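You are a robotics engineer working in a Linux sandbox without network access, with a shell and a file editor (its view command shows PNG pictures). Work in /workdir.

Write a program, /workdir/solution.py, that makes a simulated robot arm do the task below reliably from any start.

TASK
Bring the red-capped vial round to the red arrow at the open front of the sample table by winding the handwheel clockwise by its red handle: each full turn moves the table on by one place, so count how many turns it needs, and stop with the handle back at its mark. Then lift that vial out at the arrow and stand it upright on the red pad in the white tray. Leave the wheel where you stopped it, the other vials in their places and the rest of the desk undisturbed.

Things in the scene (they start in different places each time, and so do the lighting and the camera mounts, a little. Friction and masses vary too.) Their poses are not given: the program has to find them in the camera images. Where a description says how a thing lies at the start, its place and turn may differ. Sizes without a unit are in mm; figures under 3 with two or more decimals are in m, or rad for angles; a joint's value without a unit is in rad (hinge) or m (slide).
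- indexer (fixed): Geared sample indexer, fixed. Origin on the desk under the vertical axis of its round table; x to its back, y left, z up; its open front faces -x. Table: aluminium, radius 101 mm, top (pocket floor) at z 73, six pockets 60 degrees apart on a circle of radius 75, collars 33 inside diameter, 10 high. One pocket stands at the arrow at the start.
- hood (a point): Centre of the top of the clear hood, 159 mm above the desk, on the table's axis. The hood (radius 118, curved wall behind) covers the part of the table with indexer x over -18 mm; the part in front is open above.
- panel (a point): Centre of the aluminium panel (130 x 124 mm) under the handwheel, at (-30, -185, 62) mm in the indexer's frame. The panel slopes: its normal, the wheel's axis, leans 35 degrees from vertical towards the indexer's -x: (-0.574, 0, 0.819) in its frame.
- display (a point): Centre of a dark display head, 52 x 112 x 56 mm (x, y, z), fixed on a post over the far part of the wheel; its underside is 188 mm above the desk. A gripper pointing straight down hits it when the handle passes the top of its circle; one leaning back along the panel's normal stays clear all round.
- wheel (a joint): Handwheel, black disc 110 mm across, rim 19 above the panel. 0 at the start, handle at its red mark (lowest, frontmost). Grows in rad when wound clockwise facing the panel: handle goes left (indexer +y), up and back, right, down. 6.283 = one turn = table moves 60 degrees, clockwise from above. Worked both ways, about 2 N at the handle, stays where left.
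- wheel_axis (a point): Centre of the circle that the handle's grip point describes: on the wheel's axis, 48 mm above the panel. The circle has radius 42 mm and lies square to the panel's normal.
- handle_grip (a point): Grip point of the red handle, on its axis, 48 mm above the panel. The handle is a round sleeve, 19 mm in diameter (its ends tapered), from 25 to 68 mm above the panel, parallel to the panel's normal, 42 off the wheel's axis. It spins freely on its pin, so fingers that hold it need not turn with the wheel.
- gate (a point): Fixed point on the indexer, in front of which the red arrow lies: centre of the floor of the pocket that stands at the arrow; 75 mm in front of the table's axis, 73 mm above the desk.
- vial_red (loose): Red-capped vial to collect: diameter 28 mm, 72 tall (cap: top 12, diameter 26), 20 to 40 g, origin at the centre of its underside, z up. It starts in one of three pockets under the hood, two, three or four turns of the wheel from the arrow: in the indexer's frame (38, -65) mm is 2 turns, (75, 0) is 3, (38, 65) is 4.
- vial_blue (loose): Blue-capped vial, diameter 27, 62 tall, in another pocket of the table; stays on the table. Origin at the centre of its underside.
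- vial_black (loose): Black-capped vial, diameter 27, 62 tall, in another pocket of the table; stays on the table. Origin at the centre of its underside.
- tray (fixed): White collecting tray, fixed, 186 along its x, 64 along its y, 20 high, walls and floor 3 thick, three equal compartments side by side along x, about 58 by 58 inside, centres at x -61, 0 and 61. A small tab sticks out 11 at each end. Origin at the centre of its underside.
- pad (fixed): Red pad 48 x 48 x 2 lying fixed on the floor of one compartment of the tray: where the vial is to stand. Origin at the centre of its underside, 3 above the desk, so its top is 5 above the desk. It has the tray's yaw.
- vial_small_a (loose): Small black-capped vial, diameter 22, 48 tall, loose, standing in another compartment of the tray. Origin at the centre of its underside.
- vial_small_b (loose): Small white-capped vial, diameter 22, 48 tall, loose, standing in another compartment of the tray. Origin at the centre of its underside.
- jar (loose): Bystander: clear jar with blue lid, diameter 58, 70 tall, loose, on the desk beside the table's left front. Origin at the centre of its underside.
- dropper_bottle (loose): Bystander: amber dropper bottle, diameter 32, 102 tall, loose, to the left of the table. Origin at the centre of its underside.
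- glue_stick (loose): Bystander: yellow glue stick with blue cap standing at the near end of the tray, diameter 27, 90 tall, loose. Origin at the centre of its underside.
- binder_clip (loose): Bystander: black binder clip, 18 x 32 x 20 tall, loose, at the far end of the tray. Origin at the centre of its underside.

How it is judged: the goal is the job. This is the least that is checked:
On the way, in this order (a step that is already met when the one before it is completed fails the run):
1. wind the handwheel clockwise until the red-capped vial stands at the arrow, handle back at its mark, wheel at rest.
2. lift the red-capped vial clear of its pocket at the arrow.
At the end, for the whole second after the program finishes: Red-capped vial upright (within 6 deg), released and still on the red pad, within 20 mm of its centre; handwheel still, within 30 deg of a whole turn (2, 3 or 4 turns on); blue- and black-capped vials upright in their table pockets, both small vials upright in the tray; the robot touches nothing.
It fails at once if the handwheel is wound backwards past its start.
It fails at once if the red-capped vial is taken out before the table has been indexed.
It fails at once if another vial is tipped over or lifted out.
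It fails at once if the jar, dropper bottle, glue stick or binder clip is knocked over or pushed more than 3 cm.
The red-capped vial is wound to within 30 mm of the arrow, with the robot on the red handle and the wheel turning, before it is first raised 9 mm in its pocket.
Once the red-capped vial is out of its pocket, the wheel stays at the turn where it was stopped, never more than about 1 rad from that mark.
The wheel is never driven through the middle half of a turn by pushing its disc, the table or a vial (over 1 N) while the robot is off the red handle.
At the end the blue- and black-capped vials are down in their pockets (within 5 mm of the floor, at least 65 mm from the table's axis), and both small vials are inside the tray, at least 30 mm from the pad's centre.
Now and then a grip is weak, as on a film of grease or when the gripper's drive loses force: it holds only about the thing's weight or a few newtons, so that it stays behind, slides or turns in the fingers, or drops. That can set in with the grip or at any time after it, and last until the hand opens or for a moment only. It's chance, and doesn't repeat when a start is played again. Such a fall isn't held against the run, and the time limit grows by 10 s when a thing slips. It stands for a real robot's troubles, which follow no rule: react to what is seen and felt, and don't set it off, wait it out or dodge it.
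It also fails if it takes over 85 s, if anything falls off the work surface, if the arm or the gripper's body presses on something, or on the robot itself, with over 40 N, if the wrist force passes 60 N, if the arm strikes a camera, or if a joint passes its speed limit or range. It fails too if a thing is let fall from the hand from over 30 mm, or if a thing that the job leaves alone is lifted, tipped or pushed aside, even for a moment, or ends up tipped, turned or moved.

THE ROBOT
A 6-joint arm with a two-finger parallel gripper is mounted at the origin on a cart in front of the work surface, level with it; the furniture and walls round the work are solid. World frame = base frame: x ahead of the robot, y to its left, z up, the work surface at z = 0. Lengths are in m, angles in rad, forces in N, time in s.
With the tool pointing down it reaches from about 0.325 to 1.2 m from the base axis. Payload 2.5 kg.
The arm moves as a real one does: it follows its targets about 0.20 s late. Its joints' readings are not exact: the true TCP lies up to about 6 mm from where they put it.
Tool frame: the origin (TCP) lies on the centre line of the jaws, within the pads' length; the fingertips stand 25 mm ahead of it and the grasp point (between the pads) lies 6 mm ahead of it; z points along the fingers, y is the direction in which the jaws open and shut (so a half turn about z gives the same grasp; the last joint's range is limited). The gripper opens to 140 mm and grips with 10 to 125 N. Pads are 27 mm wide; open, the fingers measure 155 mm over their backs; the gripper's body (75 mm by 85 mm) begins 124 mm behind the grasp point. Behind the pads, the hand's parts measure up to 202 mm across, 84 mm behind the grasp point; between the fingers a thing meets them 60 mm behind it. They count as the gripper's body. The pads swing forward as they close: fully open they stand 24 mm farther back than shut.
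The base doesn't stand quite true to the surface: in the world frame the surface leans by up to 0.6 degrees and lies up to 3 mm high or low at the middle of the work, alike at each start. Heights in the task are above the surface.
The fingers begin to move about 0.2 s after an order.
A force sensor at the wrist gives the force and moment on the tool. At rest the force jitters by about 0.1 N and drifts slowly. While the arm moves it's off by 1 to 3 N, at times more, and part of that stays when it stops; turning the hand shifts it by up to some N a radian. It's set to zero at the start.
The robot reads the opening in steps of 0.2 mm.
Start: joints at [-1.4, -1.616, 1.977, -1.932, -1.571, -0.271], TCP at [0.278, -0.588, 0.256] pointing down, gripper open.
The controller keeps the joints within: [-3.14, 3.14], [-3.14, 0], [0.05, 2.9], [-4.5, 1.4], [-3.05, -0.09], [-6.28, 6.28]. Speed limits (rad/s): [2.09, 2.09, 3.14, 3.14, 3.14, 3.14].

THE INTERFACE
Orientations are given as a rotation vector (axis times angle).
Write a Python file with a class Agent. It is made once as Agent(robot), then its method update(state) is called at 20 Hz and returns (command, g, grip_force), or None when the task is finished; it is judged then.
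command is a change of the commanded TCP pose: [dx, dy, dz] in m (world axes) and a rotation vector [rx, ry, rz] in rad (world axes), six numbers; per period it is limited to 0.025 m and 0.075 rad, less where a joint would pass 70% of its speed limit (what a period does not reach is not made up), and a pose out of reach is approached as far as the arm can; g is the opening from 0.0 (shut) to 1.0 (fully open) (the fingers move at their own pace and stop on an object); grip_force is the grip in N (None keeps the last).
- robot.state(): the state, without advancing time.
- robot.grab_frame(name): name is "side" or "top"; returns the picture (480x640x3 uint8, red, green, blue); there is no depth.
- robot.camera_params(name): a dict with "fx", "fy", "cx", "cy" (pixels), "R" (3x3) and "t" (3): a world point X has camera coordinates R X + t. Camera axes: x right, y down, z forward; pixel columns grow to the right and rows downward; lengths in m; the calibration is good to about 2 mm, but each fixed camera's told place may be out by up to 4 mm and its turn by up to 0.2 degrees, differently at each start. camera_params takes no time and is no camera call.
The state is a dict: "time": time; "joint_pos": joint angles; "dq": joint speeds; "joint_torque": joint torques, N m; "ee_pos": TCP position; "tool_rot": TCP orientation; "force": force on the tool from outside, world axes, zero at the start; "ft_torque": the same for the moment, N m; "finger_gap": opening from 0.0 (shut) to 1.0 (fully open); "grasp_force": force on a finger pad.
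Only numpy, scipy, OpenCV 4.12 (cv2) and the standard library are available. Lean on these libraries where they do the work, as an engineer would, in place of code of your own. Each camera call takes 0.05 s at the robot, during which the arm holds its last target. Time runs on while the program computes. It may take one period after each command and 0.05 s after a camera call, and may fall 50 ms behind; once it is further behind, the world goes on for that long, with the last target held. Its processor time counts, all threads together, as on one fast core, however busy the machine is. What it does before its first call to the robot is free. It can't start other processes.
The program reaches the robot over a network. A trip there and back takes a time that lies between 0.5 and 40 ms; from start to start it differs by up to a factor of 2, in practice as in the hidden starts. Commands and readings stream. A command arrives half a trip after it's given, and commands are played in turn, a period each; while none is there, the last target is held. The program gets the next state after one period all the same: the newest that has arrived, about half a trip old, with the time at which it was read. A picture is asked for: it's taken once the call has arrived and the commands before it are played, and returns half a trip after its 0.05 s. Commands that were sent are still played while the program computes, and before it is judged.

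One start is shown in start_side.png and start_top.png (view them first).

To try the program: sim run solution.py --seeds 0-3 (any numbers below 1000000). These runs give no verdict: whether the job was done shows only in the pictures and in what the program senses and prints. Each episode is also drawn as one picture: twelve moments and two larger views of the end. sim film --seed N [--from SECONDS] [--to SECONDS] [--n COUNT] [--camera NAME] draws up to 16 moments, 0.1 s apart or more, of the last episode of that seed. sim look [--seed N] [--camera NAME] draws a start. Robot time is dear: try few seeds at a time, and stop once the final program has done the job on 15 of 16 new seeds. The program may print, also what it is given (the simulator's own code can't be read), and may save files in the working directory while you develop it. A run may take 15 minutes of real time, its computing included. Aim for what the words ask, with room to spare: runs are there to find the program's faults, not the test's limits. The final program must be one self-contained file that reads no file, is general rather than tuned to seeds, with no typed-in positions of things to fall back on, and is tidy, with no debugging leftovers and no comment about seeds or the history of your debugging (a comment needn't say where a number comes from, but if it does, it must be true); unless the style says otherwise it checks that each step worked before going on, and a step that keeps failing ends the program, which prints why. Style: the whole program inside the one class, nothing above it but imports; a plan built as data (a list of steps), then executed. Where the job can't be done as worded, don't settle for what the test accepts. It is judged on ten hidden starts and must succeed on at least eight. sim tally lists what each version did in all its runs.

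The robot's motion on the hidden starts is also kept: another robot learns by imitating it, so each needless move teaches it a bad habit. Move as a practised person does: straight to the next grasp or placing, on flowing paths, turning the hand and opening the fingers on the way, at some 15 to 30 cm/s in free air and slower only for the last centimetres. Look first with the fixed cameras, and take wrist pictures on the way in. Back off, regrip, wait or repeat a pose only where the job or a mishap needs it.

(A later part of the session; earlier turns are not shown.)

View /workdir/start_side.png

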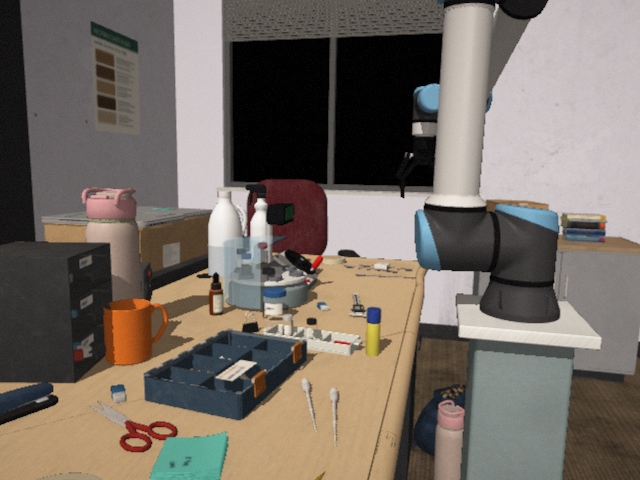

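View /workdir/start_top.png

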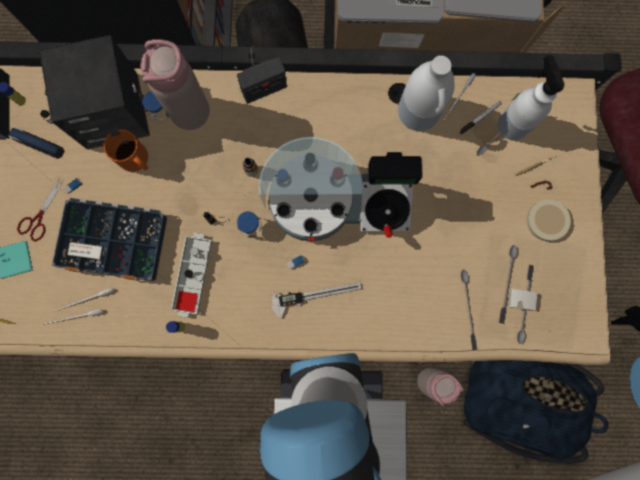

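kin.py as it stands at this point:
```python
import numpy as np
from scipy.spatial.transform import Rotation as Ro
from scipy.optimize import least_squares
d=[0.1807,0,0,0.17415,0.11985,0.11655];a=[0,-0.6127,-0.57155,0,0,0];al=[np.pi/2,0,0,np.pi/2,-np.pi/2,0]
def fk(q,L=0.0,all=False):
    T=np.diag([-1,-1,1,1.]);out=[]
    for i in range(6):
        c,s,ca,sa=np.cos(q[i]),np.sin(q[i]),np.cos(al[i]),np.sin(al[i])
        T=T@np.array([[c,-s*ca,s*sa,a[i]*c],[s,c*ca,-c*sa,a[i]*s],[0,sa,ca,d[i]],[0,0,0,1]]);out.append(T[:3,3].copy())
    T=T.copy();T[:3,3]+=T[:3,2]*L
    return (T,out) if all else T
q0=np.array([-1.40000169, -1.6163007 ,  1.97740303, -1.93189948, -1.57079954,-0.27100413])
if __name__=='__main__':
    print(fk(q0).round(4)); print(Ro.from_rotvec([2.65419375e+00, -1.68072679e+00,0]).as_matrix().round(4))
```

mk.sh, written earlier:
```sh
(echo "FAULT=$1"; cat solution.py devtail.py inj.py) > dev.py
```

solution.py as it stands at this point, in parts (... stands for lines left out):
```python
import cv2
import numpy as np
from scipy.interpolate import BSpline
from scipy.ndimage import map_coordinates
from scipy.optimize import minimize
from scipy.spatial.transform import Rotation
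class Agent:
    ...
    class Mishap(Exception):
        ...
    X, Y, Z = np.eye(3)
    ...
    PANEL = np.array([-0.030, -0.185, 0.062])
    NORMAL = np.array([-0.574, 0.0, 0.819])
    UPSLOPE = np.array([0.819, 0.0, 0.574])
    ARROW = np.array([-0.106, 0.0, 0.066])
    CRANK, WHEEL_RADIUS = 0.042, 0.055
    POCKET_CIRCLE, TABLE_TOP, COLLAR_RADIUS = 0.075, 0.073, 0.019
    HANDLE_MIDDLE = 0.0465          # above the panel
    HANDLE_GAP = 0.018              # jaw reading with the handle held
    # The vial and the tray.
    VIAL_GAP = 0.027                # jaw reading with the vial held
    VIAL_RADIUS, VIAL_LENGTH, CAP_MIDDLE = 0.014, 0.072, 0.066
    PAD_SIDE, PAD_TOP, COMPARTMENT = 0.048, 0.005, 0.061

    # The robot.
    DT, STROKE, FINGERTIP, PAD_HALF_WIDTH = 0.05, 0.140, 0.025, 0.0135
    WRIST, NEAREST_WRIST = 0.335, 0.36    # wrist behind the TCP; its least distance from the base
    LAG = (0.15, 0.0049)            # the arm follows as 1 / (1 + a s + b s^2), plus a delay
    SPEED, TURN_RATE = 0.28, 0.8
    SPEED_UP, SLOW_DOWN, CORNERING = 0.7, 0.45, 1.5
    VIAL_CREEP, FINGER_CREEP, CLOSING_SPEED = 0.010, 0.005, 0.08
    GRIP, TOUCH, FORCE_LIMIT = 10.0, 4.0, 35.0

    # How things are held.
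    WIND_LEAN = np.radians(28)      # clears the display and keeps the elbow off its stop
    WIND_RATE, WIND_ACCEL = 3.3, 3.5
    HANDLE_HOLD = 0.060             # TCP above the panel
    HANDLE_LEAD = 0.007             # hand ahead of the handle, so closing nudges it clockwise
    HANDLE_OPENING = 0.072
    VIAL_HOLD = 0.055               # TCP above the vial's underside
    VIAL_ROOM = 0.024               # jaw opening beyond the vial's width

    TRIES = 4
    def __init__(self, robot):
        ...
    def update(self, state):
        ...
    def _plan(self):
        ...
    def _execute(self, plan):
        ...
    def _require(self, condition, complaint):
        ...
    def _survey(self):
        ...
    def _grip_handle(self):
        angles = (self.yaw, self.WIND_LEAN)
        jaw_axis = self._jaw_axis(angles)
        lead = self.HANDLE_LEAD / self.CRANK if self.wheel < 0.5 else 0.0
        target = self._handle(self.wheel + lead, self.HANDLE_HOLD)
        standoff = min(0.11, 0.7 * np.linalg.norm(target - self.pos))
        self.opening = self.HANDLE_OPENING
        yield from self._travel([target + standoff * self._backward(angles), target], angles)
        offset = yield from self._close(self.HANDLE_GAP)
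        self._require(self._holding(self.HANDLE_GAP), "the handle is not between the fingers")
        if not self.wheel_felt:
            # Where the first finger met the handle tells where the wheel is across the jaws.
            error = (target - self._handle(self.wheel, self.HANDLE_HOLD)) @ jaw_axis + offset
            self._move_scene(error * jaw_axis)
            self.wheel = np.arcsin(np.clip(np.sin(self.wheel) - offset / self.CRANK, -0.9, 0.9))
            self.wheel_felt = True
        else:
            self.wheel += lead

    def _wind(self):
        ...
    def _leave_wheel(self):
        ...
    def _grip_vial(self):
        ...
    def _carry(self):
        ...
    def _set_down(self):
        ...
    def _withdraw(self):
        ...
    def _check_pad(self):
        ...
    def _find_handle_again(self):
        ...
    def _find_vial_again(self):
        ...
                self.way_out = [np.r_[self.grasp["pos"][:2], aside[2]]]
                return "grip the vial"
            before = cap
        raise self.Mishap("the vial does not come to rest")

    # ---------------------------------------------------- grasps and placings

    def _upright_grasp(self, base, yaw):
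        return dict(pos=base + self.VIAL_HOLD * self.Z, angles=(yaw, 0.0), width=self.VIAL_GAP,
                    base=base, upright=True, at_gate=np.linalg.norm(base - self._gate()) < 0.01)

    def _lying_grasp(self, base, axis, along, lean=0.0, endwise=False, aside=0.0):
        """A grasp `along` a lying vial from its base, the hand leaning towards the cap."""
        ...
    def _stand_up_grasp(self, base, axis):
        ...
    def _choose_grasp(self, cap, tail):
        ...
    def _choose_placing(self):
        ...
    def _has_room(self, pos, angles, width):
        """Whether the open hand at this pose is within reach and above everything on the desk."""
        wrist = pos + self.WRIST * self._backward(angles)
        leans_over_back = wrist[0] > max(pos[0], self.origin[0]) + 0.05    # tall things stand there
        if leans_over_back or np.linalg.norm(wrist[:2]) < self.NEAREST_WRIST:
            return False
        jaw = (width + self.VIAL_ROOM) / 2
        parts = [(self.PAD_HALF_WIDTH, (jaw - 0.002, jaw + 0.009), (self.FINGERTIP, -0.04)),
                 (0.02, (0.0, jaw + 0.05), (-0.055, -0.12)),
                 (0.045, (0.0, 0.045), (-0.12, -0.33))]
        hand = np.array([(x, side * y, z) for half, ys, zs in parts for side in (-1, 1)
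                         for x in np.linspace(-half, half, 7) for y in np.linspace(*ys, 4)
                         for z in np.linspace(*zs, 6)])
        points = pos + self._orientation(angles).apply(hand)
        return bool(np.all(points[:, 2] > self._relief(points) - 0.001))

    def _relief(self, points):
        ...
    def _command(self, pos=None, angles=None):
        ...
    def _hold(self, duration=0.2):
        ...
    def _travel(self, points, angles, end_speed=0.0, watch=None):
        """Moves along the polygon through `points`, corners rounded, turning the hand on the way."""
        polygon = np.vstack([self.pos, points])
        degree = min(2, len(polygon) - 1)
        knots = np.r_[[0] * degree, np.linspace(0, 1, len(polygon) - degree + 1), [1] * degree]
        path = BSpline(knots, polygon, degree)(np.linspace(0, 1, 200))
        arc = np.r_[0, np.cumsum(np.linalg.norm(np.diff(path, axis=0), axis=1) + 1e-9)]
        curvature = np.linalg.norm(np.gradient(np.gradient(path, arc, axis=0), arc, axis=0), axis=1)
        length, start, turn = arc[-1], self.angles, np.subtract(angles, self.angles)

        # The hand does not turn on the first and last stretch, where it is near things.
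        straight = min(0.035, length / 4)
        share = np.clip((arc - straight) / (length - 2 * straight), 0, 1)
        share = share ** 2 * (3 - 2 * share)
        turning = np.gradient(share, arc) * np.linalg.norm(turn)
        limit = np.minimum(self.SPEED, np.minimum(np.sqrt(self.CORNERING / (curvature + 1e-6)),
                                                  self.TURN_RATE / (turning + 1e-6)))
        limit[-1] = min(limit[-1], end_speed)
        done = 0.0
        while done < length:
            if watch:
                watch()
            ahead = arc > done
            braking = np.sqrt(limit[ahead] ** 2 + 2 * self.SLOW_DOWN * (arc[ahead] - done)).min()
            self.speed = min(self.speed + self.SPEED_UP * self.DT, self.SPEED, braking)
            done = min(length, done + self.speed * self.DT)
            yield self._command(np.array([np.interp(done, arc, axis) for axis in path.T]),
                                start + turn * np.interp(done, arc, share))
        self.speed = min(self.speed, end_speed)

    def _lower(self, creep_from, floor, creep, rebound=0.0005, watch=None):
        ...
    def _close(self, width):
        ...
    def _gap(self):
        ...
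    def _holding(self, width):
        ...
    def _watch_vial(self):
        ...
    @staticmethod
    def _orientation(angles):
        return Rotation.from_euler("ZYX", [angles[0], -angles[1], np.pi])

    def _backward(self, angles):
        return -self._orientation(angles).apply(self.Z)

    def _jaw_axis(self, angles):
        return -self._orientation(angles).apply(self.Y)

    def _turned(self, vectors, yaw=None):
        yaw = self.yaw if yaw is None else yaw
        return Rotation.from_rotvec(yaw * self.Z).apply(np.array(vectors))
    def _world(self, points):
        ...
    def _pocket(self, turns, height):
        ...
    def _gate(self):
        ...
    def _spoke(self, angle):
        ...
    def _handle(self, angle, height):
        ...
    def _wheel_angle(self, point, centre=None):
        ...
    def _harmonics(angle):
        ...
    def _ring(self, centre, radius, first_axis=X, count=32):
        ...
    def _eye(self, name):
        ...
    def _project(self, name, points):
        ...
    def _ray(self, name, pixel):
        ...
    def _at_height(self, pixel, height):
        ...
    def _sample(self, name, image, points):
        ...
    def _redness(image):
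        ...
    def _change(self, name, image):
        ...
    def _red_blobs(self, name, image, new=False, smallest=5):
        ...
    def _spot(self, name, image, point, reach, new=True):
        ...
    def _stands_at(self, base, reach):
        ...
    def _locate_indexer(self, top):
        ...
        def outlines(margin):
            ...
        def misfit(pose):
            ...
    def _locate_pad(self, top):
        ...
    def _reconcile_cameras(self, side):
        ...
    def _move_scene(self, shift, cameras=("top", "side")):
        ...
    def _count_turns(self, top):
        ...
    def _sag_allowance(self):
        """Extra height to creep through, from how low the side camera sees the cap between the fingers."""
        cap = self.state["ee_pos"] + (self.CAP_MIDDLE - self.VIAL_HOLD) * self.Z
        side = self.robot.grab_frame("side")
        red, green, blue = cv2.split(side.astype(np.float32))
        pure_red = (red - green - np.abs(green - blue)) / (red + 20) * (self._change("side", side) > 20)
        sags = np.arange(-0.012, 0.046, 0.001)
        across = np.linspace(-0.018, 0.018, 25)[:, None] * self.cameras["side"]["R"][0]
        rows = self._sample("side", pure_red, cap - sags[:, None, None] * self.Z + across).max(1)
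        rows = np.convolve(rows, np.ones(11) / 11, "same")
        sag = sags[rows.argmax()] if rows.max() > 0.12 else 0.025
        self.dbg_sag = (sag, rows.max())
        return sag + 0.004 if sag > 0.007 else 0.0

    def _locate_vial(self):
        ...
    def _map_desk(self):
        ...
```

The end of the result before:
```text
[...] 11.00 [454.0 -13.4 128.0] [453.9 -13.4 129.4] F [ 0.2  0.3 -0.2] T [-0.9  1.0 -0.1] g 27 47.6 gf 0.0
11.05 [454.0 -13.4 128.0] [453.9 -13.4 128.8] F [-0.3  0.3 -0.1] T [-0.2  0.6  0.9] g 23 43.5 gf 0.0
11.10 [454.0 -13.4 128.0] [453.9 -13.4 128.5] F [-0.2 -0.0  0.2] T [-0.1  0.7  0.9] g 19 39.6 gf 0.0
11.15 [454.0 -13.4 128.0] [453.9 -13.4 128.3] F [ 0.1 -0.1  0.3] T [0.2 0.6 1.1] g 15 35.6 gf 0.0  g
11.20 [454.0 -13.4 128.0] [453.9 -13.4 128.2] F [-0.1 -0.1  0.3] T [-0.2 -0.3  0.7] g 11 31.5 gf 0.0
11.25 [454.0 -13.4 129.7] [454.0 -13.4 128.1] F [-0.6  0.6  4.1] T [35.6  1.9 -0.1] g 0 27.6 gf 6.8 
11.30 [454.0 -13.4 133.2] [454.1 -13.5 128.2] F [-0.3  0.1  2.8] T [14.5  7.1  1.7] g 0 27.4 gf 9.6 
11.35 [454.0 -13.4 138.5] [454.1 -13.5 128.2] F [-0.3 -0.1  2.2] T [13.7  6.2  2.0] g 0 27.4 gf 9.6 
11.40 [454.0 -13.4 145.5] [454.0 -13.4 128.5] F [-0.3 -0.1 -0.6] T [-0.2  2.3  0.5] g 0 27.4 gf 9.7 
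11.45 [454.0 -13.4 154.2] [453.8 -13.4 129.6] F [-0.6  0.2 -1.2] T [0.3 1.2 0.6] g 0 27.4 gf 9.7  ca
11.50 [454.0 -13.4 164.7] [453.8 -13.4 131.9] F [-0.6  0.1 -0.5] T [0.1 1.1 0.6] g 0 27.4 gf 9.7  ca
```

```bash
cd /workdir; cat > kinsim.py <<'E'
import pickle,numpy as np,itertools,glob
from solution import Agent
from kin import fk,q0
from scipy.spatial.transform import Rotation as Ro
np.set_printoptions(suppress=True,precision=2,linewidth=200)
d=pickle.load(open('data/p0.pkl','rb'))
lim=np.array([2.09,2.09,3.14,3.14,3.14,3.14])
def pose(q):
    T=fk(q,.218);return T[:3,3],np.c_[-T[:3,1],T[:3,0],T[:3,2]]
def ik(q,p,R):
    for _ in range(3):
        p0,R0=pose(q);J=np.zeros((6,6))
        for i in range(6):
            p1,R1=pose(q+1e-5*np.eye(6)[i]);W=R1@R0.T;J[:,i]=np.r_[p1-p0,W[2,1],W[0,2],W[1,0]]/1e-5
        q=q+np.linalg.solve(J,np.r_[p-p0,Ro.from_matrix(R@R0.T).as_rotvec()])
    return q
class Rb:
    def state(s): return d['state']
    def camera_params(s,n): return d[n+'_p']
    def grab_frame(s,n): return d[n]
class A(Agent):
    def _require(s,*a): pass
    def _close(s,w): s.tare=np.zeros(3); yield from (); return -.007
print([ (pickle.load(open(f,'rb'))['pose'][0][:2].round(2).tolist(),round(pickle.load(open(f,'rb'))['pose'][1],2)) for f in glob.glob('logs/*')])
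for x,y,yaw in [(.53,.1,-.22),(.53,.1,.22),(.53,0,-.22),(.53,-.12,-.22),(.56,.1,-.22),(.6,0,0),(.66,-.13,.22)]:
    a=A(Rb());list(a._survey());a.origin=np.array([x,y,0]);a.yaw=yaw;a.turns=1;q=q0.copy();out=[]
    for f in (a._grip_handle,a._wind,a._leave_wheel,a._grip_vial,a._carry):
        Q=[q];st=0
        for c in f():
            st=max(st,np.linalg.norm(c[0][3:]));a.state=dict(a.state,ee_pos=a.pos);q=ik(q,a.pos,a.rot.as_matrix());Q.append(q)
        Q=np.array(Q);v=np.abs(np.diff(Q,axis=0)).max(0)/.05/lim;out.append('%.2f(j%d) e%.2f %.1fs'%(v.max(),v.argmax(),Q[:,2].max(),len(Q)*.05))
        if f==a._wind: out.append('lean %.0f r %.3f'%(np.degrees(a.angles[1]),np.linalg.norm((a.pos+.335*a._backward(a.angles))[:2])))
    print(x,y,yaw,out)
E
python3 kinsim.py | grep -v turns
```

```text
[([0.61, -0.08], np.float64(0.06)), ([0.58, 0.03], np.float64(-0.17)), ([0.59, -0.15], np.float64(0.01)), ([0.62, -0.14], np.float64(-0.15)), ([0.61, 0.05], np.float64(-0.12)), ([0.6, 0.05], np.float64(-0.18)), ([0.56, 0.03], np.float64(-0.16)), ([0.58, 0.02], np.float64(0.09)), ([0.61, 0.01], np.float64(-0.05)), ([0.53, -0.01], np.float64(0.01)), ([0.63, -0.11], np.float64(-0.19)), ([0.62, 0.08], np.float64(0.19)), ([0.64, -0.01], np.float64(-0.06))]
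0.53 0.1 -0.22 ['0.46(j0) e2.87 2.6s', '0.27(j0) e2.87 3.0s', 'lean 28 r 0.241', '0.00(j1) e2.87 0.3s', '0.80(j0) e2.87 1.8s', '0.30(j0) e2.41 1.6s']
0.53 0.1 0.22 ['0.27(j3) e2.72 2.9s', '0.16(j0) e2.72 3.0s', 'lean 28 r 0.348', '0.00(j0) e2.71 0.3s', '0.65(j0) e2.71 1.8s', '0.47(j5) e2.42 1.7s']
0.53 0 -0.22 ['0.31(j3) e2.83 2.4s', '0.22(j0) e2.83 3.0s', 'lean 28 r 0.270', '0.00(j0) e2.83 0.3s', '0.80(j0) e2.83 1.8s', '0.31(j0) e2.43 1.9s']
0.53 -0.12 -0.22 ['0.26(j5) e2.73 2.2s', '0.17(j0) e2.73 3.0s', 'lean 28 r 0.343', '0.00(j3) e2.72 0.3s', '0.65(j0) e2.72 1.8s', '0.32(j0) e2.41 2.3s']
0.56 0.1 -0.22 ['0.42(j0) e2.84 2.6s', '0.24(j0) e2.84 3.0s', 'lean 28 r 0.271', '0.00(j1) e2.84 0.3s', '0.64(j0) e2.84 1.8s', '0.28(j0) e2.37 1.6s']
0.6 0 0 ['0.25(j3) e2.66 2.6s', '0.15(j0) e2.66 3.0s', 'lean 28 r 0.390', '0.00(j1) e2.65 0.3s', '0.54(j0) e2.65 1.8s', '0.31(j5) e2.33 2.0s']
0.66 -0.13 0.22 ['0.22(j5) e2.33 2.7s', '0.10(j0) e2.35 3.0s', 'lean 28 r 0.581', '0.00(j1) e2.32 0.3s', '0.39(j0) e2.32 1.8s', '0.32(j5) e2.31 2.6s']
```

```bash
cd /workdir; python3 - <<'E'
s=open('solution.py').read()
def R(a,b):
    global s
    assert a in s,a
    s=s.replace(a,b)
R("    WIND_LEAN = np.radians(28)      # clears the display and keeps the elbow off its stop\n",
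  "    WIND_LEANS = np.radians([28, 26, 24, 22])    # all clear the display\n")
R("angles = (self.yaw, self.WIND_LEAN)\n","angles = (self.yaw, self._winding_lean())\n")
R("    def _upright_grasp(self","""    def _winding_lean(self):
        \"\"\"Leans well back from the display, but less where that would fold the elbow near its stop.\"\"\"
        handle = self._handle(0.0, self.HANDLE_HOLD)
        roomy = [lean for lean in self.WIND_LEANS
                 if np.linalg.norm(self._wrist(handle, (self.yaw, lean))[:2]) > 0.32]
        return max(roomy, default=min(self.WIND_LEANS))

    def _upright_grasp(self""")
R("wrist = pos + self.WRIST * self._backward(angles)","wrist = self._wrist(pos, angles)")
R("    def _jaw_axis(self","""    def _wrist(self, pos, angles):
        return pos + self.WRIST * self._backward(angles)

    def _jaw_axis(self""")
R("""        return Rotation.from_euler("ZYX", [angles[0], -angles[1], np.pi])""","""        yaw, lean = np.transpose(angles)
        return Rotation.from_euler("ZYX", np.transpose([yaw, -lean, np.full_like(yaw, np.pi)]))""")
R("""        limit = np.minimum(self.SPEED, np.minimum(np.sqrt(self.CORNERING / (curvature + 1e-6)),
                                                  self.TURN_RATE / (turning + 1e-6)))
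""","""        x, y, _ = self._wrist(path, start + np.outer(share, turn)).T
        swinging = np.abs(np.gradient(np.arctan2(y, x) - np.arcsin(self.WRIST_OFFSET / np.hypot(x, y)), arc))
        limit = 1 / np.max([np.sqrt(curvature / self.CORNERING), turning / self.TURN_RATE,
                            swinging / self.BASE_RATE, np.full_like(arc, 1 / self.SPEED)], axis=0)
""")
R("SPEED, TURN_RATE = 0.28, 0.8","SPEED, TURN_RATE, BASE_RATE = 0.28, 0.8, 1.1")
R("    WRIST, NEAREST_WRIST = 0.335, 0.36    # wrist behind the TCP; its least distance from the base\n",
"""    WRIST = 0.335                   # wrist centre behind the TCP
    WRIST_OFFSET = 0.174            # wrist centre beside the plane the arm swings in
    NEAREST_WRIST = 0.36            # least distance from the base axis, working on the desk
""")
R("        self.dbg_sag = (sag, rows.max())\n","")
open('solution.py','w').write(s)
E
python3 kinsim.py | grep -v turns | tail -7; cat -n solution.py
```

```bash
cd /workdir; sh mk.sh "{'9582':('carry the vial',0.0,.45,29),'3732':('carry the vial',.8,.1,28.5),'3476':('wind the wheel',2.55,.15,21),'6438':('set the vial down',0.0,.5,29)}"; sim run dev.py --seeds 1,4,24,27 | grep -v -E "shift|turns|printed"
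```

```text
0.53 0.1 -0.22 ['0.38(j0) e2.80 2.6s', '0.23(j0) e2.80 3.0s', 'lean 22 r 0.273', '0.00(j1) e2.80 0.3s', '0.54(j0) e2.80 1.8s', '0.30(j0) e2.41 1.6s']
0.53 0.1 0.22 ['0.27(j3) e2.72 2.9s', '0.16(j0) e2.72 3.0s', 'lean 28 r 0.348', '0.00(j2) e2.71 0.3s', '0.55(j0) e2.71 1.8s', '0.47(j5) e2.42 1.7s']
0.53 0 -0.22 ['0.25(j1) e2.76 2.4s', '0.20(j0) e2.76 3.0s', 'lean 22 r 0.301', '0.00(j0) e2.76 0.3s', '0.55(j0) e2.76 1.8s', '0.31(j0) e2.43 1.9s']
0.53 -0.12 -0.22 ['0.26(j5) e2.73 2.2s', '0.17(j0) e2.73 3.0s', 'lean 28 r 0.343', '0.00(j3) e2.72 0.3s', '0.55(j0) e2.72 1.8s', '0.32(j0) e2.41 2.3s']
0.56 0.1 -0.22 ['0.36(j0) e2.77 2.6s', '0.21(j0) e2.77 3.0s', 'lean 22 r 0.302', '0.00(j0) e2.77 0.3s', '0.51(j0) e2.77 1.7s', '0.28(j0) e2.37 1.6s']
0.6 0 0 ['0.25(j3) e2.66 2.6s', '0.15(j0) e2.66 3.0s', 'lean 28 r 0.390', '0.00(j1) e2.65 0.3s', '0.53(j0) e2.65 1.8s', '0.31(j5) e2.33 2.0s']
0.66 -0.13 0.22 ['0.22(j5) e2.33 2.7s', '0.10(j0) e2.35 3.0s', 'lean 28 r 0.581', '0.00(j1) e2.32 0.3s', '0.39(j0) e2.32 1.8s', '0.32(j5) e2.31 2.6s']
     1	import cv2
     2	import numpy as np
     3	from scipy.interpolate import BSpline
     4	from scipy.ndimage import map_coordinates
     5	from scipy.optimize import minimize
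     6	from scipy.spatial.transform import Rotation
     7	
     8	
     9	class Agent:
    10	    """Winds the indexer until the red-capped vial is at the arrow, then stands it on the red pad.
    11	
    12	    The job is a list of steps (see _plan). Each step is a generator of robot commands that
    13	    raises Mishap when its check fails. The jaw axis is always level, so the hand's
    14	    orientation is just (yaw, lean). Units are m, rad, N and s.
    15	    """
    16	
    17	    class Mishap(Exception):
    18	        """A step found that it had not worked."""
    19	
    20	    X, Y, Z = np.eye(3)
    21	
    22	    # The indexer, in its own frame.
    23	    PANEL = np.array([-0.030, -0.185, 0.062])
    24	    NORMAL = np.array([-0.574, 0.0, 0.819])
    25	    UPSLOPE = np.array([0.819, 0.0, 0.574])
    26	    ARROW = np.array([-0.106, 0.0, 0.066])
    27	    CRANK, WHEEL_RADIUS = 0.042, 0.055
    28	    POCKET_CIRCLE, TABLE_TOP, COLLAR_RADIUS = 0.075, 0.073, 0.019
    29	    HANDLE_MIDDLE = 0.0465          # above the panel
    30	    HANDLE_GAP = 0.018              # jaw reading with the handle held
    31	
    32	    # The vial and the tray.
    33	    VIAL_GAP = 0.027                # jaw reading with the vial held
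    34	    VIAL_RADIUS, VIAL_LENGTH, CAP_MIDDLE = 0.014, 0.072, 0.066
    35	    PAD_SIDE, PAD_TOP, COMPARTMENT = 0.048, 0.005, 0.061
    36	
    37	    # The robot.
    38	    DT, STROKE, FINGERTIP, PAD_HALF_WIDTH = 0.05, 0.140, 0.025, 0.0135
    39	    WRIST = 0.335                   # wrist centre behind the TCP
    40	    WRIST_OFFSET = 0.174            # wrist centre beside the plane the arm swings in
    41	    NEAREST_WRIST = 0.36            # least distance from the base axis, working on the desk
    42	    LAG = (0.15, 0.0049)            # the arm follows as 1 / (1 + a s + b s^2), plus a delay
    43	    SPEED, TURN_RATE, BASE_RATE = 0.28, 0.8, 1.1
    44	    SPEED_UP, SLOW_DOWN, CORNERING = 0.7, 0.45, 1.5
    45	    VIAL_CREEP, FINGER_CREEP, CLOSING_SPEED = 0.010, 0.005, 0.08
    46	    GRIP, TOUCH, FORCE_LIMIT = 10.0, 4.0, 35.0
    47	
    48	    # How things are held.
    49	    WIND_LEANS = np.radians([28, 26, 24, 22])    # all clear the display
    50	    WIND_RATE, WIND_ACCEL = 3.3, 3.5
    51	    HANDLE_HOLD = 0.060             # TCP above the panel
    52	    HANDLE_LEAD = 0.007             # hand ahead of the handle, so closing nudges it clockwise
    53	    HANDLE_OPENING = 0.072
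    54	    VIAL_HOLD = 0.055               # TCP above the vial's underside
    55	    VIAL_ROOM = 0.024               # jaw opening beyond the vial's width
    56	
    57	    TRIES = 4
    58	
    59	    def __init__(self, robot):
    60	        cv2.setNumThreads(1)
    61	        self.robot = robot
    62	        self.cameras = {name: dict(robot.camera_params(name)) for name in ("top", "side")}
    63	        self.state = robot.state()
    64	        self.pos = np.array(self.state["ee_pos"], float)
    65	        self.rot = Rotation.from_rotvec(self.state["tool_rot"])
    66	        tool_x = self.rot.apply(self.X)
    67	        self.angles = np.array([np.arctan2(tool_x[1], tool_x[0]), 0.0])
    68	        self.speed, self.opening = 0.0, self.STROKE
    69	        self.program = self._execute(self._plan())
    70	
    71	    def update(self, state):
    72	        self.state = state
    73	        return next(self.program, None)
    74	
    75	    # ------------------------------------------------------------------ plan
    76	
    77	    def _plan(self):
    78	        """The steps in order; after a mishap, `recover` runs and the plan goes on at `resume`,
    79	        or at the step that `recover` names."""
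    80	        handle = dict(recover=self._find_handle_again, resume="grip the handle")
    81	        vial = dict(recover=self._find_vial_again, resume="grip the vial")
    82	        return [
    83	            dict(name="survey the desk", run=self._survey, recover=self._hold, resume="survey the desk"),
    84	            dict(name="grip the handle", run=self._grip_handle, **handle),
    85	            dict(name="wind the wheel", run=self._wind, **handle),
    86	            dict(name="leave the wheel", run=self._leave_wheel, **handle),
    87	            dict(name="grip the vial", run=self._grip_vial, **vial),
    88	            dict(name="carry the vial", run=self._carry, **vial),
    89	            dict(name="set the vial down", run=self._set_down, **vial),
    90	            dict(name="withdraw", run=self._withdraw, **vial),
    91	            dict(name="check the pad", run=self._check_pad, **vial),
    92	        ]
    93	
    94	    def _execute(self, plan):
    95	        names = [step["name"] for step in plan]
    96	        failures = dict.fromkeys(names, 0)
    97	        index = 0
    98	        while index < len(plan):
    99	            step = plan[index]
   100	            try:
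   101	                yield from step["run"]()
   102	                index += 1
   103	            except self.Mishap as mishap:
   104	                print(f"{self.state['time']:.1f} s, {step['name']}: {mishap}")
   105	                failures[step["name"]] += 1
   106	                if failures[step["name"]] == self.TRIES:
   107	                    print(f"Stopped: '{step['name']}' failed {self.TRIES} times.")
   108	                    return
   109	                try:
   110	                    resume = yield from step["recover"]()
   111	                except self.Mishap as reason:
   112	                    print(f"Stopped: {reason}.")
   113	                    return
   114	                index = names.index(resume or step["resume"])
   115	        print("Done: the red-capped vial stands on the pad.")
   116	
   117	    def _require(self, condition, complaint):
   118	        if not condition:
   119	            raise self.Mishap(complaint)
   120	
   121	    # ----------------------------------------------------------------- steps
   122	
   123	    def _survey(self):
   124	        self.first = {name: self.robot.grab_frame(name) for name in self.cameras}
   125	        self._locate_indexer(self.first["top"])
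   126	        self._locate_pad(self.first["top"])
   127	        self._reconcile_cameras(self.first["side"])
   128	        self.turns = self._count_turns(self.first["top"])
   129	        self.wheel, self.wheel_felt = 0.0, False
   130	        print(f"The red-capped vial is {self.turns} turns from the arrow.")
   131	        yield from ()
   132	
   133	    def _grip_handle(self):
   134	        angles = (self.yaw, self._winding_lean())
   135	        jaw_axis = self._jaw_axis(angles)
   136	        lead = self.HANDLE_LEAD / self.CRANK if self.wheel < 0.5 else 0.0
   137	        target = self._handle(self.wheel + lead, self.HANDLE_HOLD)
   138	        standoff = min(0.11, 0.7 * np.linalg.norm(target - self.pos))
   139	        self.opening = self.HANDLE_OPENING
   140	        yield from self._travel([target + standoff * self._backward(angles), target], angles)
   141	        offset = yield from self._close(self.HANDLE_GAP)
   142	        self._require(self._holding(self.HANDLE_GAP), "the handle is not between the fingers")
   143	        if not self.wheel_felt:
   144	            # Where the first finger met the handle tells where the wheel is across the jaws.
   145	            error = (target - self._handle(self.wheel, self.HANDLE_HOLD)) @ jaw_axis + offset
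   146	            self._move_scene(error * jaw_axis)
   147	            self.wheel = np.arcsin(np.clip(np.sin(self.wheel) - offset / self.CRANK, -0.9, 0.9))
   148	            self.wheel_felt = True
   149	        else:
   150	            self.wheel += lead
   151	
   152	    def _wind(self):
   153	        """Follows the handle's circle, trimming its centre, radius and tilt from the wrist force."""
   154	        goal, normal = 2 * np.pi * self.turns, self._turned(self.NORMAL)
   155	        angle, rate = self.wheel, 0.0
   156	        sense = np.sign(goal - angle)
   157	        centre = self.pos - self.CRANK * self._spoke(angle)
   158	        radial_trim, axial_trim = np.zeros(3), np.zeros(3)
   159	        while angle != goal:
   160	            self._require(self._holding(self.HANDLE_GAP), "the handle slipped out of the fingers")
   161	            force = self.state["force"] - self.tare
   162	            self._require(np.linalg.norm(force) < self.FORCE_LIMIT, "the handle binds")
   163	            self.wheel = self._wheel_angle(self.state["ee_pos"], centre)
   164	            radial_force = force @ self._spoke(self.wheel)
   165	            # The contact is about ten times stiffer along the axis than across it.
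   166	            radial_trim += 1.5e-4 * self.DT * radial_force * self._harmonics(self.wheel) * [0.3, 1, 1]
   167	            axial_trim += 2.5e-5 * self.DT * (force @ normal) * self._harmonics(self.wheel)
   168	
   169	            left = abs(goal - angle)
   170	            rate = min(rate + self.WIND_ACCEL * self.DT,
   171	                       self.WIND_RATE / (1 + (radial_force / 15) ** 2),
   172	                       np.sqrt(2 * self.WIND_ACCEL * left))
   173	            angle = goal if left <= rate * self.DT else angle + sense * rate * self.DT
   174	            shrink = np.hypot(1 - self.LAG[1] * rate ** 2, self.LAG[0] * rate)
   175	            radius = self.CRANK * shrink + radial_trim @ self._harmonics(angle)
   176	            yield self._command(centre + radius * self._spoke(angle)
   177	                                + normal * (axial_trim @ self._harmonics(angle)))
   178	        yield from self._hold(0.2)
   179	        self._require(self._holding(self.HANDLE_GAP), "the handle slipped out of the fingers")
   180	
   181	    def _leave_wheel(self):
   182	        self.opening = self.VIAL_GAP + self.VIAL_ROOM
   183	        yield from self._hold(0.25)
   184	        top = self.robot.grab_frame("top")
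   185	        cap = self._spot("top", top, self._gate() + self.VIAL_LENGTH * self.Z, 0.014)
   186	        self._require(cap is not None, "the red cap is not at the arrow")
   187	        handle = self._spot("top", top, self._handle(0.0, self.HANDLE_MIDDLE), 0.014, new=False)
   188	        self._require(handle is not None, "the handle is not at its mark")
   189	        self.grasp = self._upright_grasp(self._gate(), self.yaw)
   190	        self.way_out = [self.pos + 0.085 * self._backward(self.angles)]
   191	
   192	    def _grip_vial(self):
   193	        pos, angles, width = (self.grasp[key] for key in ("pos", "angles", "width"))
   194	        self.opening = width + self.VIAL_ROOM
   195	        route = self.way_out + [pos + 0.09 * self.Z, pos + 0.03 * self.Z]
   196	        if self.grasp["at_gate"]:
   197	            yield from self._travel(route + [pos], angles)
   198	        else:
   199	            # Among other things the fingers feel their way down; when leaning, as far as the desk.
   200	            yield from self._travel(route, angles, end_speed=0.06)
   201	            floor = pos[2] - (0.012 if angles[1] else 0.0)
   202	            if (yield from self._lower(pos[2] + 0.017, floor, self.FINGER_CREEP, rebound=0.0035)):
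   203	                yield from self._hold(0.2)
   204	        yield from self._close(width)
   205	        self._watch_vial()
   206	
   207	    def _carry(self):
   208	        # Straight up until the fingers would be clear of a vial that stayed behind.
   209	        route = [self.pos + 0.015 * self.Z, self.pos + 0.075 * self.Z]
   210	        if self.grasp["at_gate"]:
   211	            route.append(route[-1] + self._turned([-0.04, 0.09, 0.0]))    # round the next pocket
   212	        else:
   213	            route[-1][2] = max(route[-1][2], 0.17)
   214	        self.placing = self._choose_placing()
   215	        route += [self.placing["pos"] + 0.13 * self.Z, self.placing["pos"] + 0.06 * self.Z]
   216	        yield from self._travel(route, self.placing["angles"], end_speed=0.18, watch=self._watch_vial)
   217	
   218	    def _set_down(self):
   219	        """Lowers the vial until it is felt to stand, slowing early if it hangs low in the fingers."""
   220	        height = self.placing["pos"][2]
   221	        allowance = self._sag_allowance() if self.grasp["upright"] else 0.012
   222	        felt = yield from self._lower(height + 0.005 + allowance, height - 0.013, self.VIAL_CREEP,
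   223	                                      watch=self._watch_vial)
   224	        self._require(felt, "the vial was not felt to touch down")
   225	        self.opening = self.grasp["width"] + 0.018
   226	        yield from self._hold(0.25)
   227	
   228	    def _withdraw(self):
   229	        yield from self._travel([self.pos + 0.05 * self._backward(self.angles) + 0.035 * self.Z], self.angles)
   230	        self._require(self.placing["on_pad"], "the vial now lies free but has yet to be stood up")
   231	
   232	    def _check_pad(self):
   233	        yield from self._hold(0.3)
   234	        self._require(self._stands_at(self.pad, 0.016), "the vial does not stand on the pad")
   235	
   236	    # -------------------------------------------------------------- recovery
   237	
   238	    def _find_handle_again(self):
   239	        self.opening = self.HANDLE_OPENING
   240	        yield from self._hold(0.4)
   241	        yield from self._travel([self.pos + 0.06 * self._backward(self.angles)], self.angles)
   242	        yield from self._hold(0.25)
   243	        angles = self.wheel + np.linspace(-np.pi, np.pi, 252)
   244	        handles = np.array([self._handle(angle, self.HANDLE_MIDDLE) for angle in angles])
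   245	        score = 0.0
   246	        for name, weight in (("top", 1.0), ("side", 0.4)):
   247	            red = np.float32(self._redness(self.robot.grab_frame(name)) > 0.42)
< truncated lines 255-517 >
... turns * np.pi / 3
   511	        return np.array([self.POCKET_CIRCLE * np.cos(angle), self.POCKET_CIRCLE * np.sin(angle), height])
   512	
   513	    def _gate(self):
   514	        return self._world(self._pocket(0, self.TABLE_TOP))
   515	
   516	    def _spoke(self, angle):
   517	        return self._turned(np.sin(angle) * self.Y - np.cos(angle) * self.UPSLOPE)
   518	
   519	    def _handle(self, angle, height):
   520	        return self._world(self.PANEL + height * self.NORMAL) + self.CRANK * self._spoke(angle)
   521	
   522	    def _wheel_angle(self, point, centre=None):
   523	        """The wheel's angle with the handle at `point`, counting on from the last known angle."""
   524	        arm = point - (self._world(self.PANEL) if centre is None else centre)
   525	        return self.wheel + np.arctan2(arm @ self._spoke(self.wheel + np.pi / 2), arm @ self._spoke(self.wheel))
   526	
   527	    @staticmethod
   528	    def _harmonics(angle):
   529	        return np.array([1.0, np.cos(angle), np.sin(angle)])
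   530	
   531	    def _ring(self, centre, radius, first_axis=X, count=32):
   532	        angles = np.linspace(0, 2 * np.pi, count, endpoint=False)[:, None]
   533	        return centre + radius * (np.cos(angles) * first_axis + np.sin(angles) * self.Y)
   534	
   535	    # ---------------------------------------------------------------- vision
   536	
   537	    def _eye(self, name):
   538	        return -self.cameras[name]["R"].T @ self.cameras[name]["t"]
   539	
   540	    def _project(self, name, points):
   541	        camera = self.cameras[name]
   542	        seen = points @ camera["R"].T + camera["t"]
   543	        return seen[..., :2] / seen[..., 2:] * [camera["fx"], camera["fy"]] + [camera["cx"], camera["cy"]]
   544	
   545	    def _ray(self, name, pixel):
   546	        camera = self.cameras[name]
   547	        ray = camera["R"].T @ [(pixel[0] - camera["cx"]) / camera["fx"], (pixel[1] - camera["cy"]) / camera["fy"], 1]
   548	        return ray / np.linalg.norm(ray)
   549	
   550	    def _at_height(self, pixel, height):
   551	        eye, ray = self._eye("top"), self._ray("top", pixel)
   552	        return eye + ray * (height - eye[2]) / ray[2]
   553	
   554	    def _sample(self, name, image, points):
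   555	        pixels = self._project(name, points)
   556	        return map_coordinates(image, [pixels[..., 1], pixels[..., 0]], order=1)
   557	
   558	    @staticmethod
   559	    def _redness(image):
   560	        red, green, blue = cv2.split(image.astype(np.float32))
   561	        return (red - np.maximum(green, blue)) / (red + 10)
   562	
   563	    def _change(self, name, image):
   564	        """How much each pixel has changed since the survey."""
   565	        return np.maximum.reduce(cv2.split(cv2.absdiff(image, self.first[name])))
   566	
   567	    def _red_blobs(self, name, image, new=False, smallest=5):
   568	        """Pixels (n x 2) of each red patch; with `new`, only of what has changed since the survey."""
   569	        mask = self._redness(image) > 0.42
   570	        if new:
   571	            mask &= self._change(name, image) > 25
   572	        count, labels, stats, _ = cv2.connectedComponentsWithStats(mask.astype(np.uint8))
   573	        return [np.argwhere(labels[y:y + h, x:x + w] == label)[:, ::-1] + [x, y]
   574	                for label, (x, y, w, h, area) in enumerate(stats) if label and smallest <= area < 800]
   575	
   576	    def _spot(self, name, image, point, reach, new=True):
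   577	        """Where the red patch nearest `point` is, at that point's depth; None if beyond `reach`."""
   578	        eye = self._eye(name)
   579	        spots = [eye + self._ray(name, blob.mean(0)) * np.linalg.norm(point - eye)
   580	                 for blob in self._red_blobs(name, image, new)]
   581	        spots = [spot for spot in spots if np.linalg.norm(spot - point) < reach]
   582	        return min(spots, key=lambda spot: np.linalg.norm(spot - point), default=None)
   583	
   584	    def _stands_at(self, base, reach):
   585	        return self._spot("side", self.robot.grab_frame("side"), base + self.CAP_MIDDLE * self.Z, reach) is not None
   586	
   587	    def _locate_indexer(self, top):
   588	        """Pairs red patches as handle and arrow, then fits the dark outlines of wheel and pockets."""
   589	        grey = cv2.cvtColor(top, cv2.COLOR_RGB2GRAY).astype(np.float32)
   590	        light = np.log(cv2.GaussianBlur(grey, (0, 0), 0.7) + 20)
   591	
   592	        def outlines(margin):
   593	            wheel = self._ring(self.PANEL + 0.017 * self.NORMAL, self.WHEEL_RADIUS + margin, self.UPSLOPE)
   594	            collars = [self._ring(self._pocket(n, self.TABLE_TOP + 0.006), self.COLLAR_RADIUS + margin)
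   595	                       for n in (-1, 0, 1)]
   596	            return np.vstack([wheel, wheel] + collars)
   597	
   598	        edges = np.vstack([outlines(-0.003), outlines(0.003)])
   599	
   600	        def misfit(pose):
   601	            points = self._turned(edges, pose[2]) + [pose[0], pose[1], 0]
   602	            inside, outside = self._sample("top", light, points).reshape(2, -1)
   603	            return np.tanh(1.5 * (inside - outside)).mean()
   604	
   605	        handle = self.PANEL + self.HANDLE_MIDDLE * self.NORMAL - self.CRANK * self.UPSLOPE
   606	        span = complex(*(self.ARROW - handle)[:2])
   607	        blobs = self._red_blobs("top", top)
   608	        handles = [self._at_height(blob.mean(0), handle[2]) for blob in blobs if 35 < len(blob) < 200]
   609	        arrows = [self._at_height(blob.mean(0), self.ARROW[2]) for blob in blobs if len(blob) < 60]
   610	        fits = []
   611	        for seen_handle in handles:
   612	            for seen_arrow in arrows:
   613	                seen_span = complex(*(seen_arrow - seen_handle)[:2])
   614	                if abs(abs(seen_span) - abs(span)) < 0.015:
   615	                    yaw = np.angle(seen_span / span)
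   616	                    guess = np.r_[(seen_handle - self._turned(handle, yaw))[:2], yaw]
   617	                    simplex = guess + np.vstack([np.zeros(3), np.diag([0.003, 0.003, 0.02])])
   618	                    fits.append(minimize(misfit, guess, method="Nelder-Mead",
   619	                                         options=dict(initial_simplex=simplex, xatol=1e-4, fatol=1e-4)))
   620	        best = min(fits, key=lambda fit: fit.fun, default=None)
   621	        self._require(best is not None and best.fun < -0.35, "the indexer is not to be seen")
   622	        self.origin, self.yaw = np.r_[best.x[:2], 0.0], best.x[2]
   623	
   624	    def _locate_pad(self, top):
   625	        """The pad is the red patch that best fills a square of its size."""
   626	        squares = []
   627	        for blob in self._red_blobs("top", top, smallest=120):
   628	            outline = np.float32([self._at_height(pixel, self.PAD_TOP)[:2]
   629	                                  for pixel in cv2.convexHull(blob.astype(np.int32))[:, 0]])
   630	            centre, sides, degrees = cv2.minAreaRect(outline)
   631	            fill = len(blob) / np.prod(np.add(cv2.minAreaRect(blob.astype(np.int32))[1], 1))
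   632	            error = np.abs(np.divide(sides, self.PAD_SIDE) - 1).max() + max(0.0, 1 - fill)
   633	            squares.append((error, centre, degrees))
   634	        self._require(squares and min(squares)[0] < 0.55, "the red pad is not to be seen")
   635	        _, centre, degrees = min(squares)
   636	        self.pad = np.r_[centre, self.PAD_TOP]
   637	        self.tray_yaw = np.radians((degrees + 45) % 90 - 45)
   638	
   639	    def _reconcile_cameras(self, side):
   640	        """Splits the cameras' disagreement about the handle, and makes both agree from here on."""
   641	        handle = self._handle(0.0, self.HANDLE_MIDDLE)
   642	        seen = self._spot("side", side, handle, 0.024, new=False)
   643	        if seen is not None:
   644	            across = self.cameras["side"]["R"][0] * [1, 1, 0]
   645	            self._move_scene(0.5 * ((seen - handle) @ across) * across, cameras=["top"])
   646	            slack = self._project("side", seen) - self._project("side", self._handle(0.0, self.HANDLE_MIDDLE))
   647	            self.cameras["side"]["cx"] += slack[0]
   648	            self.cameras["side"]["cy"] += slack[1]
   649	
   650	    def _move_scene(self, shift, cameras=("top", "side")):
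   651	        self.origin, self.pad = self.origin + shift, self.pad + shift
   652	        for name in cameras:
   653	            self.cameras[name]["t"] = self.cameras[name]["t"] - self.cameras[name]["R"] @ shift
   654	
   655	    def _count_turns(self, top):
   656	        red = self._redness(top)
   657	        caps = {n: self._world(self._ring(self._pocket(n, self.TABLE_TOP + 0.07), 0.006)) for n in (2, 3, 4)}
   658	        ranked = sorted((self._sample("top", red, cap).mean(), n) for n, cap in caps.items())
   659	        self._require(ranked[2][0] - ranked[1][0] > 0.06, "no cap under the hood is clearly the red one")
   660	        return ranked[2][1]
   661	
   662	    def _sag_allowance(self):
   663	        """Extra height to creep through, from how low the side camera sees the cap between the fingers."""
   664	        cap = self.state["ee_pos"] + (self.CAP_MIDDLE - self.VIAL_HOLD) * self.Z
   665	        side = self.robot.grab_frame("side")
   666	        red, green, blue = cv2.split(side.astype(np.float32))
   667	        pure_red = (red - green - np.abs(green - blue)) / (red + 20) * (self._change("side", side) > 20)
   668	        sags = np.arange(-0.012, 0.046, 0.001)
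   669	        across = np.linspace(-0.018, 0.018, 25)[:, None] * self.cameras["side"]["R"][0]
   670	        rows = self._sample("side", pure_red, cap - sags[:, None, None] * self.Z + across).max(1)
   671	        rows = np.convolve(rows, np.ones(11) / 11, "same")
   672	        sag = sags[rows.argmax()] if rows.max() > 0.12 else 0.025
   673	        return sag + 0.004 if sag > 0.007 else 0.0
   674	
   675	    def _locate_vial(self):
   676	        """A fallen vial: the middle of its cap, and a point further down its axis."""
   677	        top, side = self.robot.grab_frame("top"), self.robot.grab_frame("side")
   678	        fresh_red = {name: cv2.GaussianBlur(np.float32((self._redness(image) > 0.42) * np.minimum(
   679	            self._change(name, image) / 60.0, 1.0)), (0, 0), 2.5) for name, image in (("top", top), ("side", side))}
   680	        _, strength, _, pixel = cv2.minMaxLoc(fresh_red["top"], self.search_area)
   681	        self._require(strength > 0.25, "the red cap is not to be seen")
   682	
   683	        # The side camera tells how far along the top camera's ray the cap is.
   684	        ray = np.array([self._at_height(pixel, height) for height in np.arange(0.008, 0.17, 0.002)])
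   685	        seen = self._sample("side", fresh_red["side"], ray)
   686	        table = np.linalg.norm((ray - self.origin)[:, :2], axis=1) < 0.101
   687	        floor = np.where(table, self.TABLE_TOP, 0.0)
   688	        above = ray[:, 2] - floor
   689	        best = (seen * (above > 0)).argmax() if seen.max() > 0.15 else np.abs(above - self.VIAL_RADIUS).argmin()
   690	        cap = ray[best]
   691	        if above[best] > self.CAP_MIDDLE - 0.012:
   692	            cap = self._at_height(pixel, cap[2] + 0.005) - 0.005 * self.Z
   693	            cap[2] = floor[best] + self.CAP_MIDDLE + (0.0 if table[best] else self.PAD_TOP / 2)
   694	            return cap, cap - self.Z
   695	
   696	        # The body lies where the picture has changed next to the cap, resting on what is under it.
   697	        headings = self._ring(np.zeros(3), 1.0, count=120)
   698	        reach = np.linspace(0.016, 0.062, 12)
   699	        body = (cap + headings[:, None, None] * reach[:, None, None]
   700	                + np.cross(self.Z, headings)[:, None, None] * np.linspace(-0.011, 0.011, 5)[:, None])
   701	        change = np.minimum(self._change("top", top), 50).astype(np.float32)
   702	        heading = headings[self._sample("top", change, body).mean((1, 2)).argmax()]
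   703	        under = np.r_[0.0, np.arange(0.02, 0.066, 0.002)]
   704	        support = self._relief(cap + under[:, None] * heading)
   705	        support = np.where(support > floor[best] + 0.025, floor[best], support) + self.VIAL_RADIUS
   706	        if support.max() < 0.016 and above[best] < 0.026:
   707	            cap = self._at_height(pixel, self.VIAL_RADIUS + 0.004) - 0.004 * self.Z
   708	            return cap, cap + heading
   709	        cap[2] = max(cap[2], floor[best] + self.VIAL_RADIUS + 0.003)
   710	        return cap, cap + heading + ((support[1:] - cap[2]) / under[1:]).max() * self.Z
   711	
   712	    def _map_desk(self):
   713	        """What a fallen vial has to be fetched from among, as seen at the survey."""
   714	        image = self.first["top"].astype(np.float32)
   715	        red, _, blue = cv2.split(image)
   716	
   717	        self.search_area = np.zeros(image.shape[:2], np.uint8)
   718	        gate, pad, handle, arrow = self._project("top", np.array(
   719	            [self._gate(), self.pad, self._handle(0.0, self.HANDLE_MIDDLE), self._world(self.ARROW)])).astype(int).tolist()
   720	        cv2.line(self.search_area, gate, pad, 1, 260)
   721	        cv2.circle(self.search_area, handle, 10, 0, -1)
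   722	        cv2.circle(self.search_area, arrow, 3, 0, -1)
   723	        desk_colour = np.median(image[self.search_area > 0], axis=0)
   724	
   725	        # Of the three places the tray can have round its pad, the whitest.
   726	        along = self._turned(self.X, self.tray_yaw)
   727	        centres = self.pad + np.outer([-1, 0, 1], self.COMPARTMENT * along)
   728	        spine = centres[:, None] + np.outer(np.linspace(-0.085, 0.085, 35), along)
   729	        self.tray = centres[self._sample("top", np.minimum(blue / (red + 10), 0.95), spine).mean(1).argmax()]
   730	
   731	        # The tall bystanders are all blue-lidded or dark.
   732	        mask = np.uint8((blue > 1.3 * red + 5) | (image.max(2) < 0.35 * desk_colour.max()))
   733	        mask = cv2.morphologyEx(mask, cv2.MORPH_CLOSE, np.ones((3, 3)))
   734	        _, labels, stats, _ = cv2.connectedComponentsWithStats(mask)
   735	        self.bystanders = cv2.dilate(np.float32(mask * (stats[labels, cv2.CC_STAT_AREA] > 70)), np.ones((7, 7)))
   736	
   737	        desk_hue = np.abs(blue / (red + 1) - desk_colour[2] / desk_colour[0]) < 0.13
   738	        bare = np.uint8(desk_hue & (red > 0.4 * desk_colour[0])) * self.search_area
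   739	        roomy = cv2.distanceTransform(bare, cv2.DIST_L2, 3)[::6, ::6] > 22
   740	        spots = [self._at_height(pixel, 0.0) for pixel in np.argwhere(roomy)[:, ::-1] * 6]
   741	        self.free_spots = [spot for spot in spots
   742	                           if self.NEAREST_WRIST + 0.06 < np.linalg.norm(spot) < np.linalg.norm(self.origin)]
```

```text
seed 1: ran (22.6 s)
  peaks (forces smoothed over 0.04 s; joint_speed as a share of its limit): {'wrist_N': 21.23, 'joint_speed': 0.45}
    close offset -18.3 gap 18.2
    close offset 1.3 gap 26.9
    inject ('carry the vial', 0.0, 0.45, 29) 11.3917
    12.1 s, carry the vial: the vial is not between the fingers
    vial [[0.546, 0.066, 0.139], [0.546, 0.066, -0.861]]
    grasp [0.546 0.066 0.128] [0.19 0.  ] 0.027
    close offset 1.3 gap 26.9
    sag allowance 0.0 0
    lower True z 62.2
    Done: the red-capped vial stands on the pad.
    log 9582 F [('grip the ', 3), ('wind the ', 23), ('leave the', 1), ('grip the ', 4), ('carry the', 3), ('recover', 4), ('set the v', 15), ('withdraw', 2), ('check the', 1)] q3max 2.61 cpu 0.146
seed 4: ran (16.66 s)
  peaks (forces smoothed over 0.04 s; joint_speed as a share of its limit): {'wrist_N': 16.4, 'joint_speed': 0.5}
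    close offset -14.3 gap 18.2
    close offset 1.3 gap 27.1
    inject ('carry the vial', 0.8, 0.1, 28.5) 11.9417
    12.3 s, carry the vial: the vial is not between the fingers
    vial [[0.504, 0.145, 0.026], [0.452, 1.144, -0.162]]
    Stopped: there is no room to grip the vial where it fell.
    log 3732 F [('grip the ', 3), ('wind the ', 17), ('leave the', 3), ('grip the ', 3), ('carry the', 3), ('recover', 3)] q3max 2.76 cpu 0.196
seed 24: ran (17.15 s)
  peaks (forces smoothed over 0.04 s; joint_speed as a share of its limit): {'wrist_N': 16.45, 'joint_speed': 0.52}
    close offset -16.3 gap 18.2
    inject ('wind the wheel', 2.55, 0.15, 21) 6.0333
    close offset 1.3 gap 27.4
    sag allowance 0.0 0
    lower True z 62.4
    Done: the red-capped vial stands on the pad.
    log 3476 F [('grip the ', 3), ('wind the ', 17), ('leave the', 4), ('grip the ', 4), ('carry the', 4), ('set the v', 18), ('withdraw', 2), ('check the', 2)] q3max 2.74 cpu 0.135
seed 27: ran (16.35 s)
  peaks (forces smoothed over 0.04 s; joint_speed as a share of its limit): {'wrist_N': 19.58, 'joint_speed': 0.44}
    close offset -10.3 gap 18.2
    close offset 1.3 gap 26.9
    sag allowance 0.0 0
    inject ('set the vial down', 0.0, 0.5, 29) 12.9
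    lower True z 66.6
    Done: the red-capped vial stands on the pad.
    log 6438 F [('grip the ', 3), ('wind the ', 19), ('leave the', 2), ('grip the ', 4), ('carry the', 3), ('set the v', 20), ('withdraw', 2), ('check the', 3)] q3max 2.63 cpu 0.045
seed 1 drawn, picture: /workdir/pics/film_39_1.png
seed 4 drawn, picture: /workdir/pics/film_39_4.png
seed 24 drawn, picture: /workdir/pics/film_39_24.png
seed 27 drawn, picture: /workdir/pics/film_39_27.png
4 run
```

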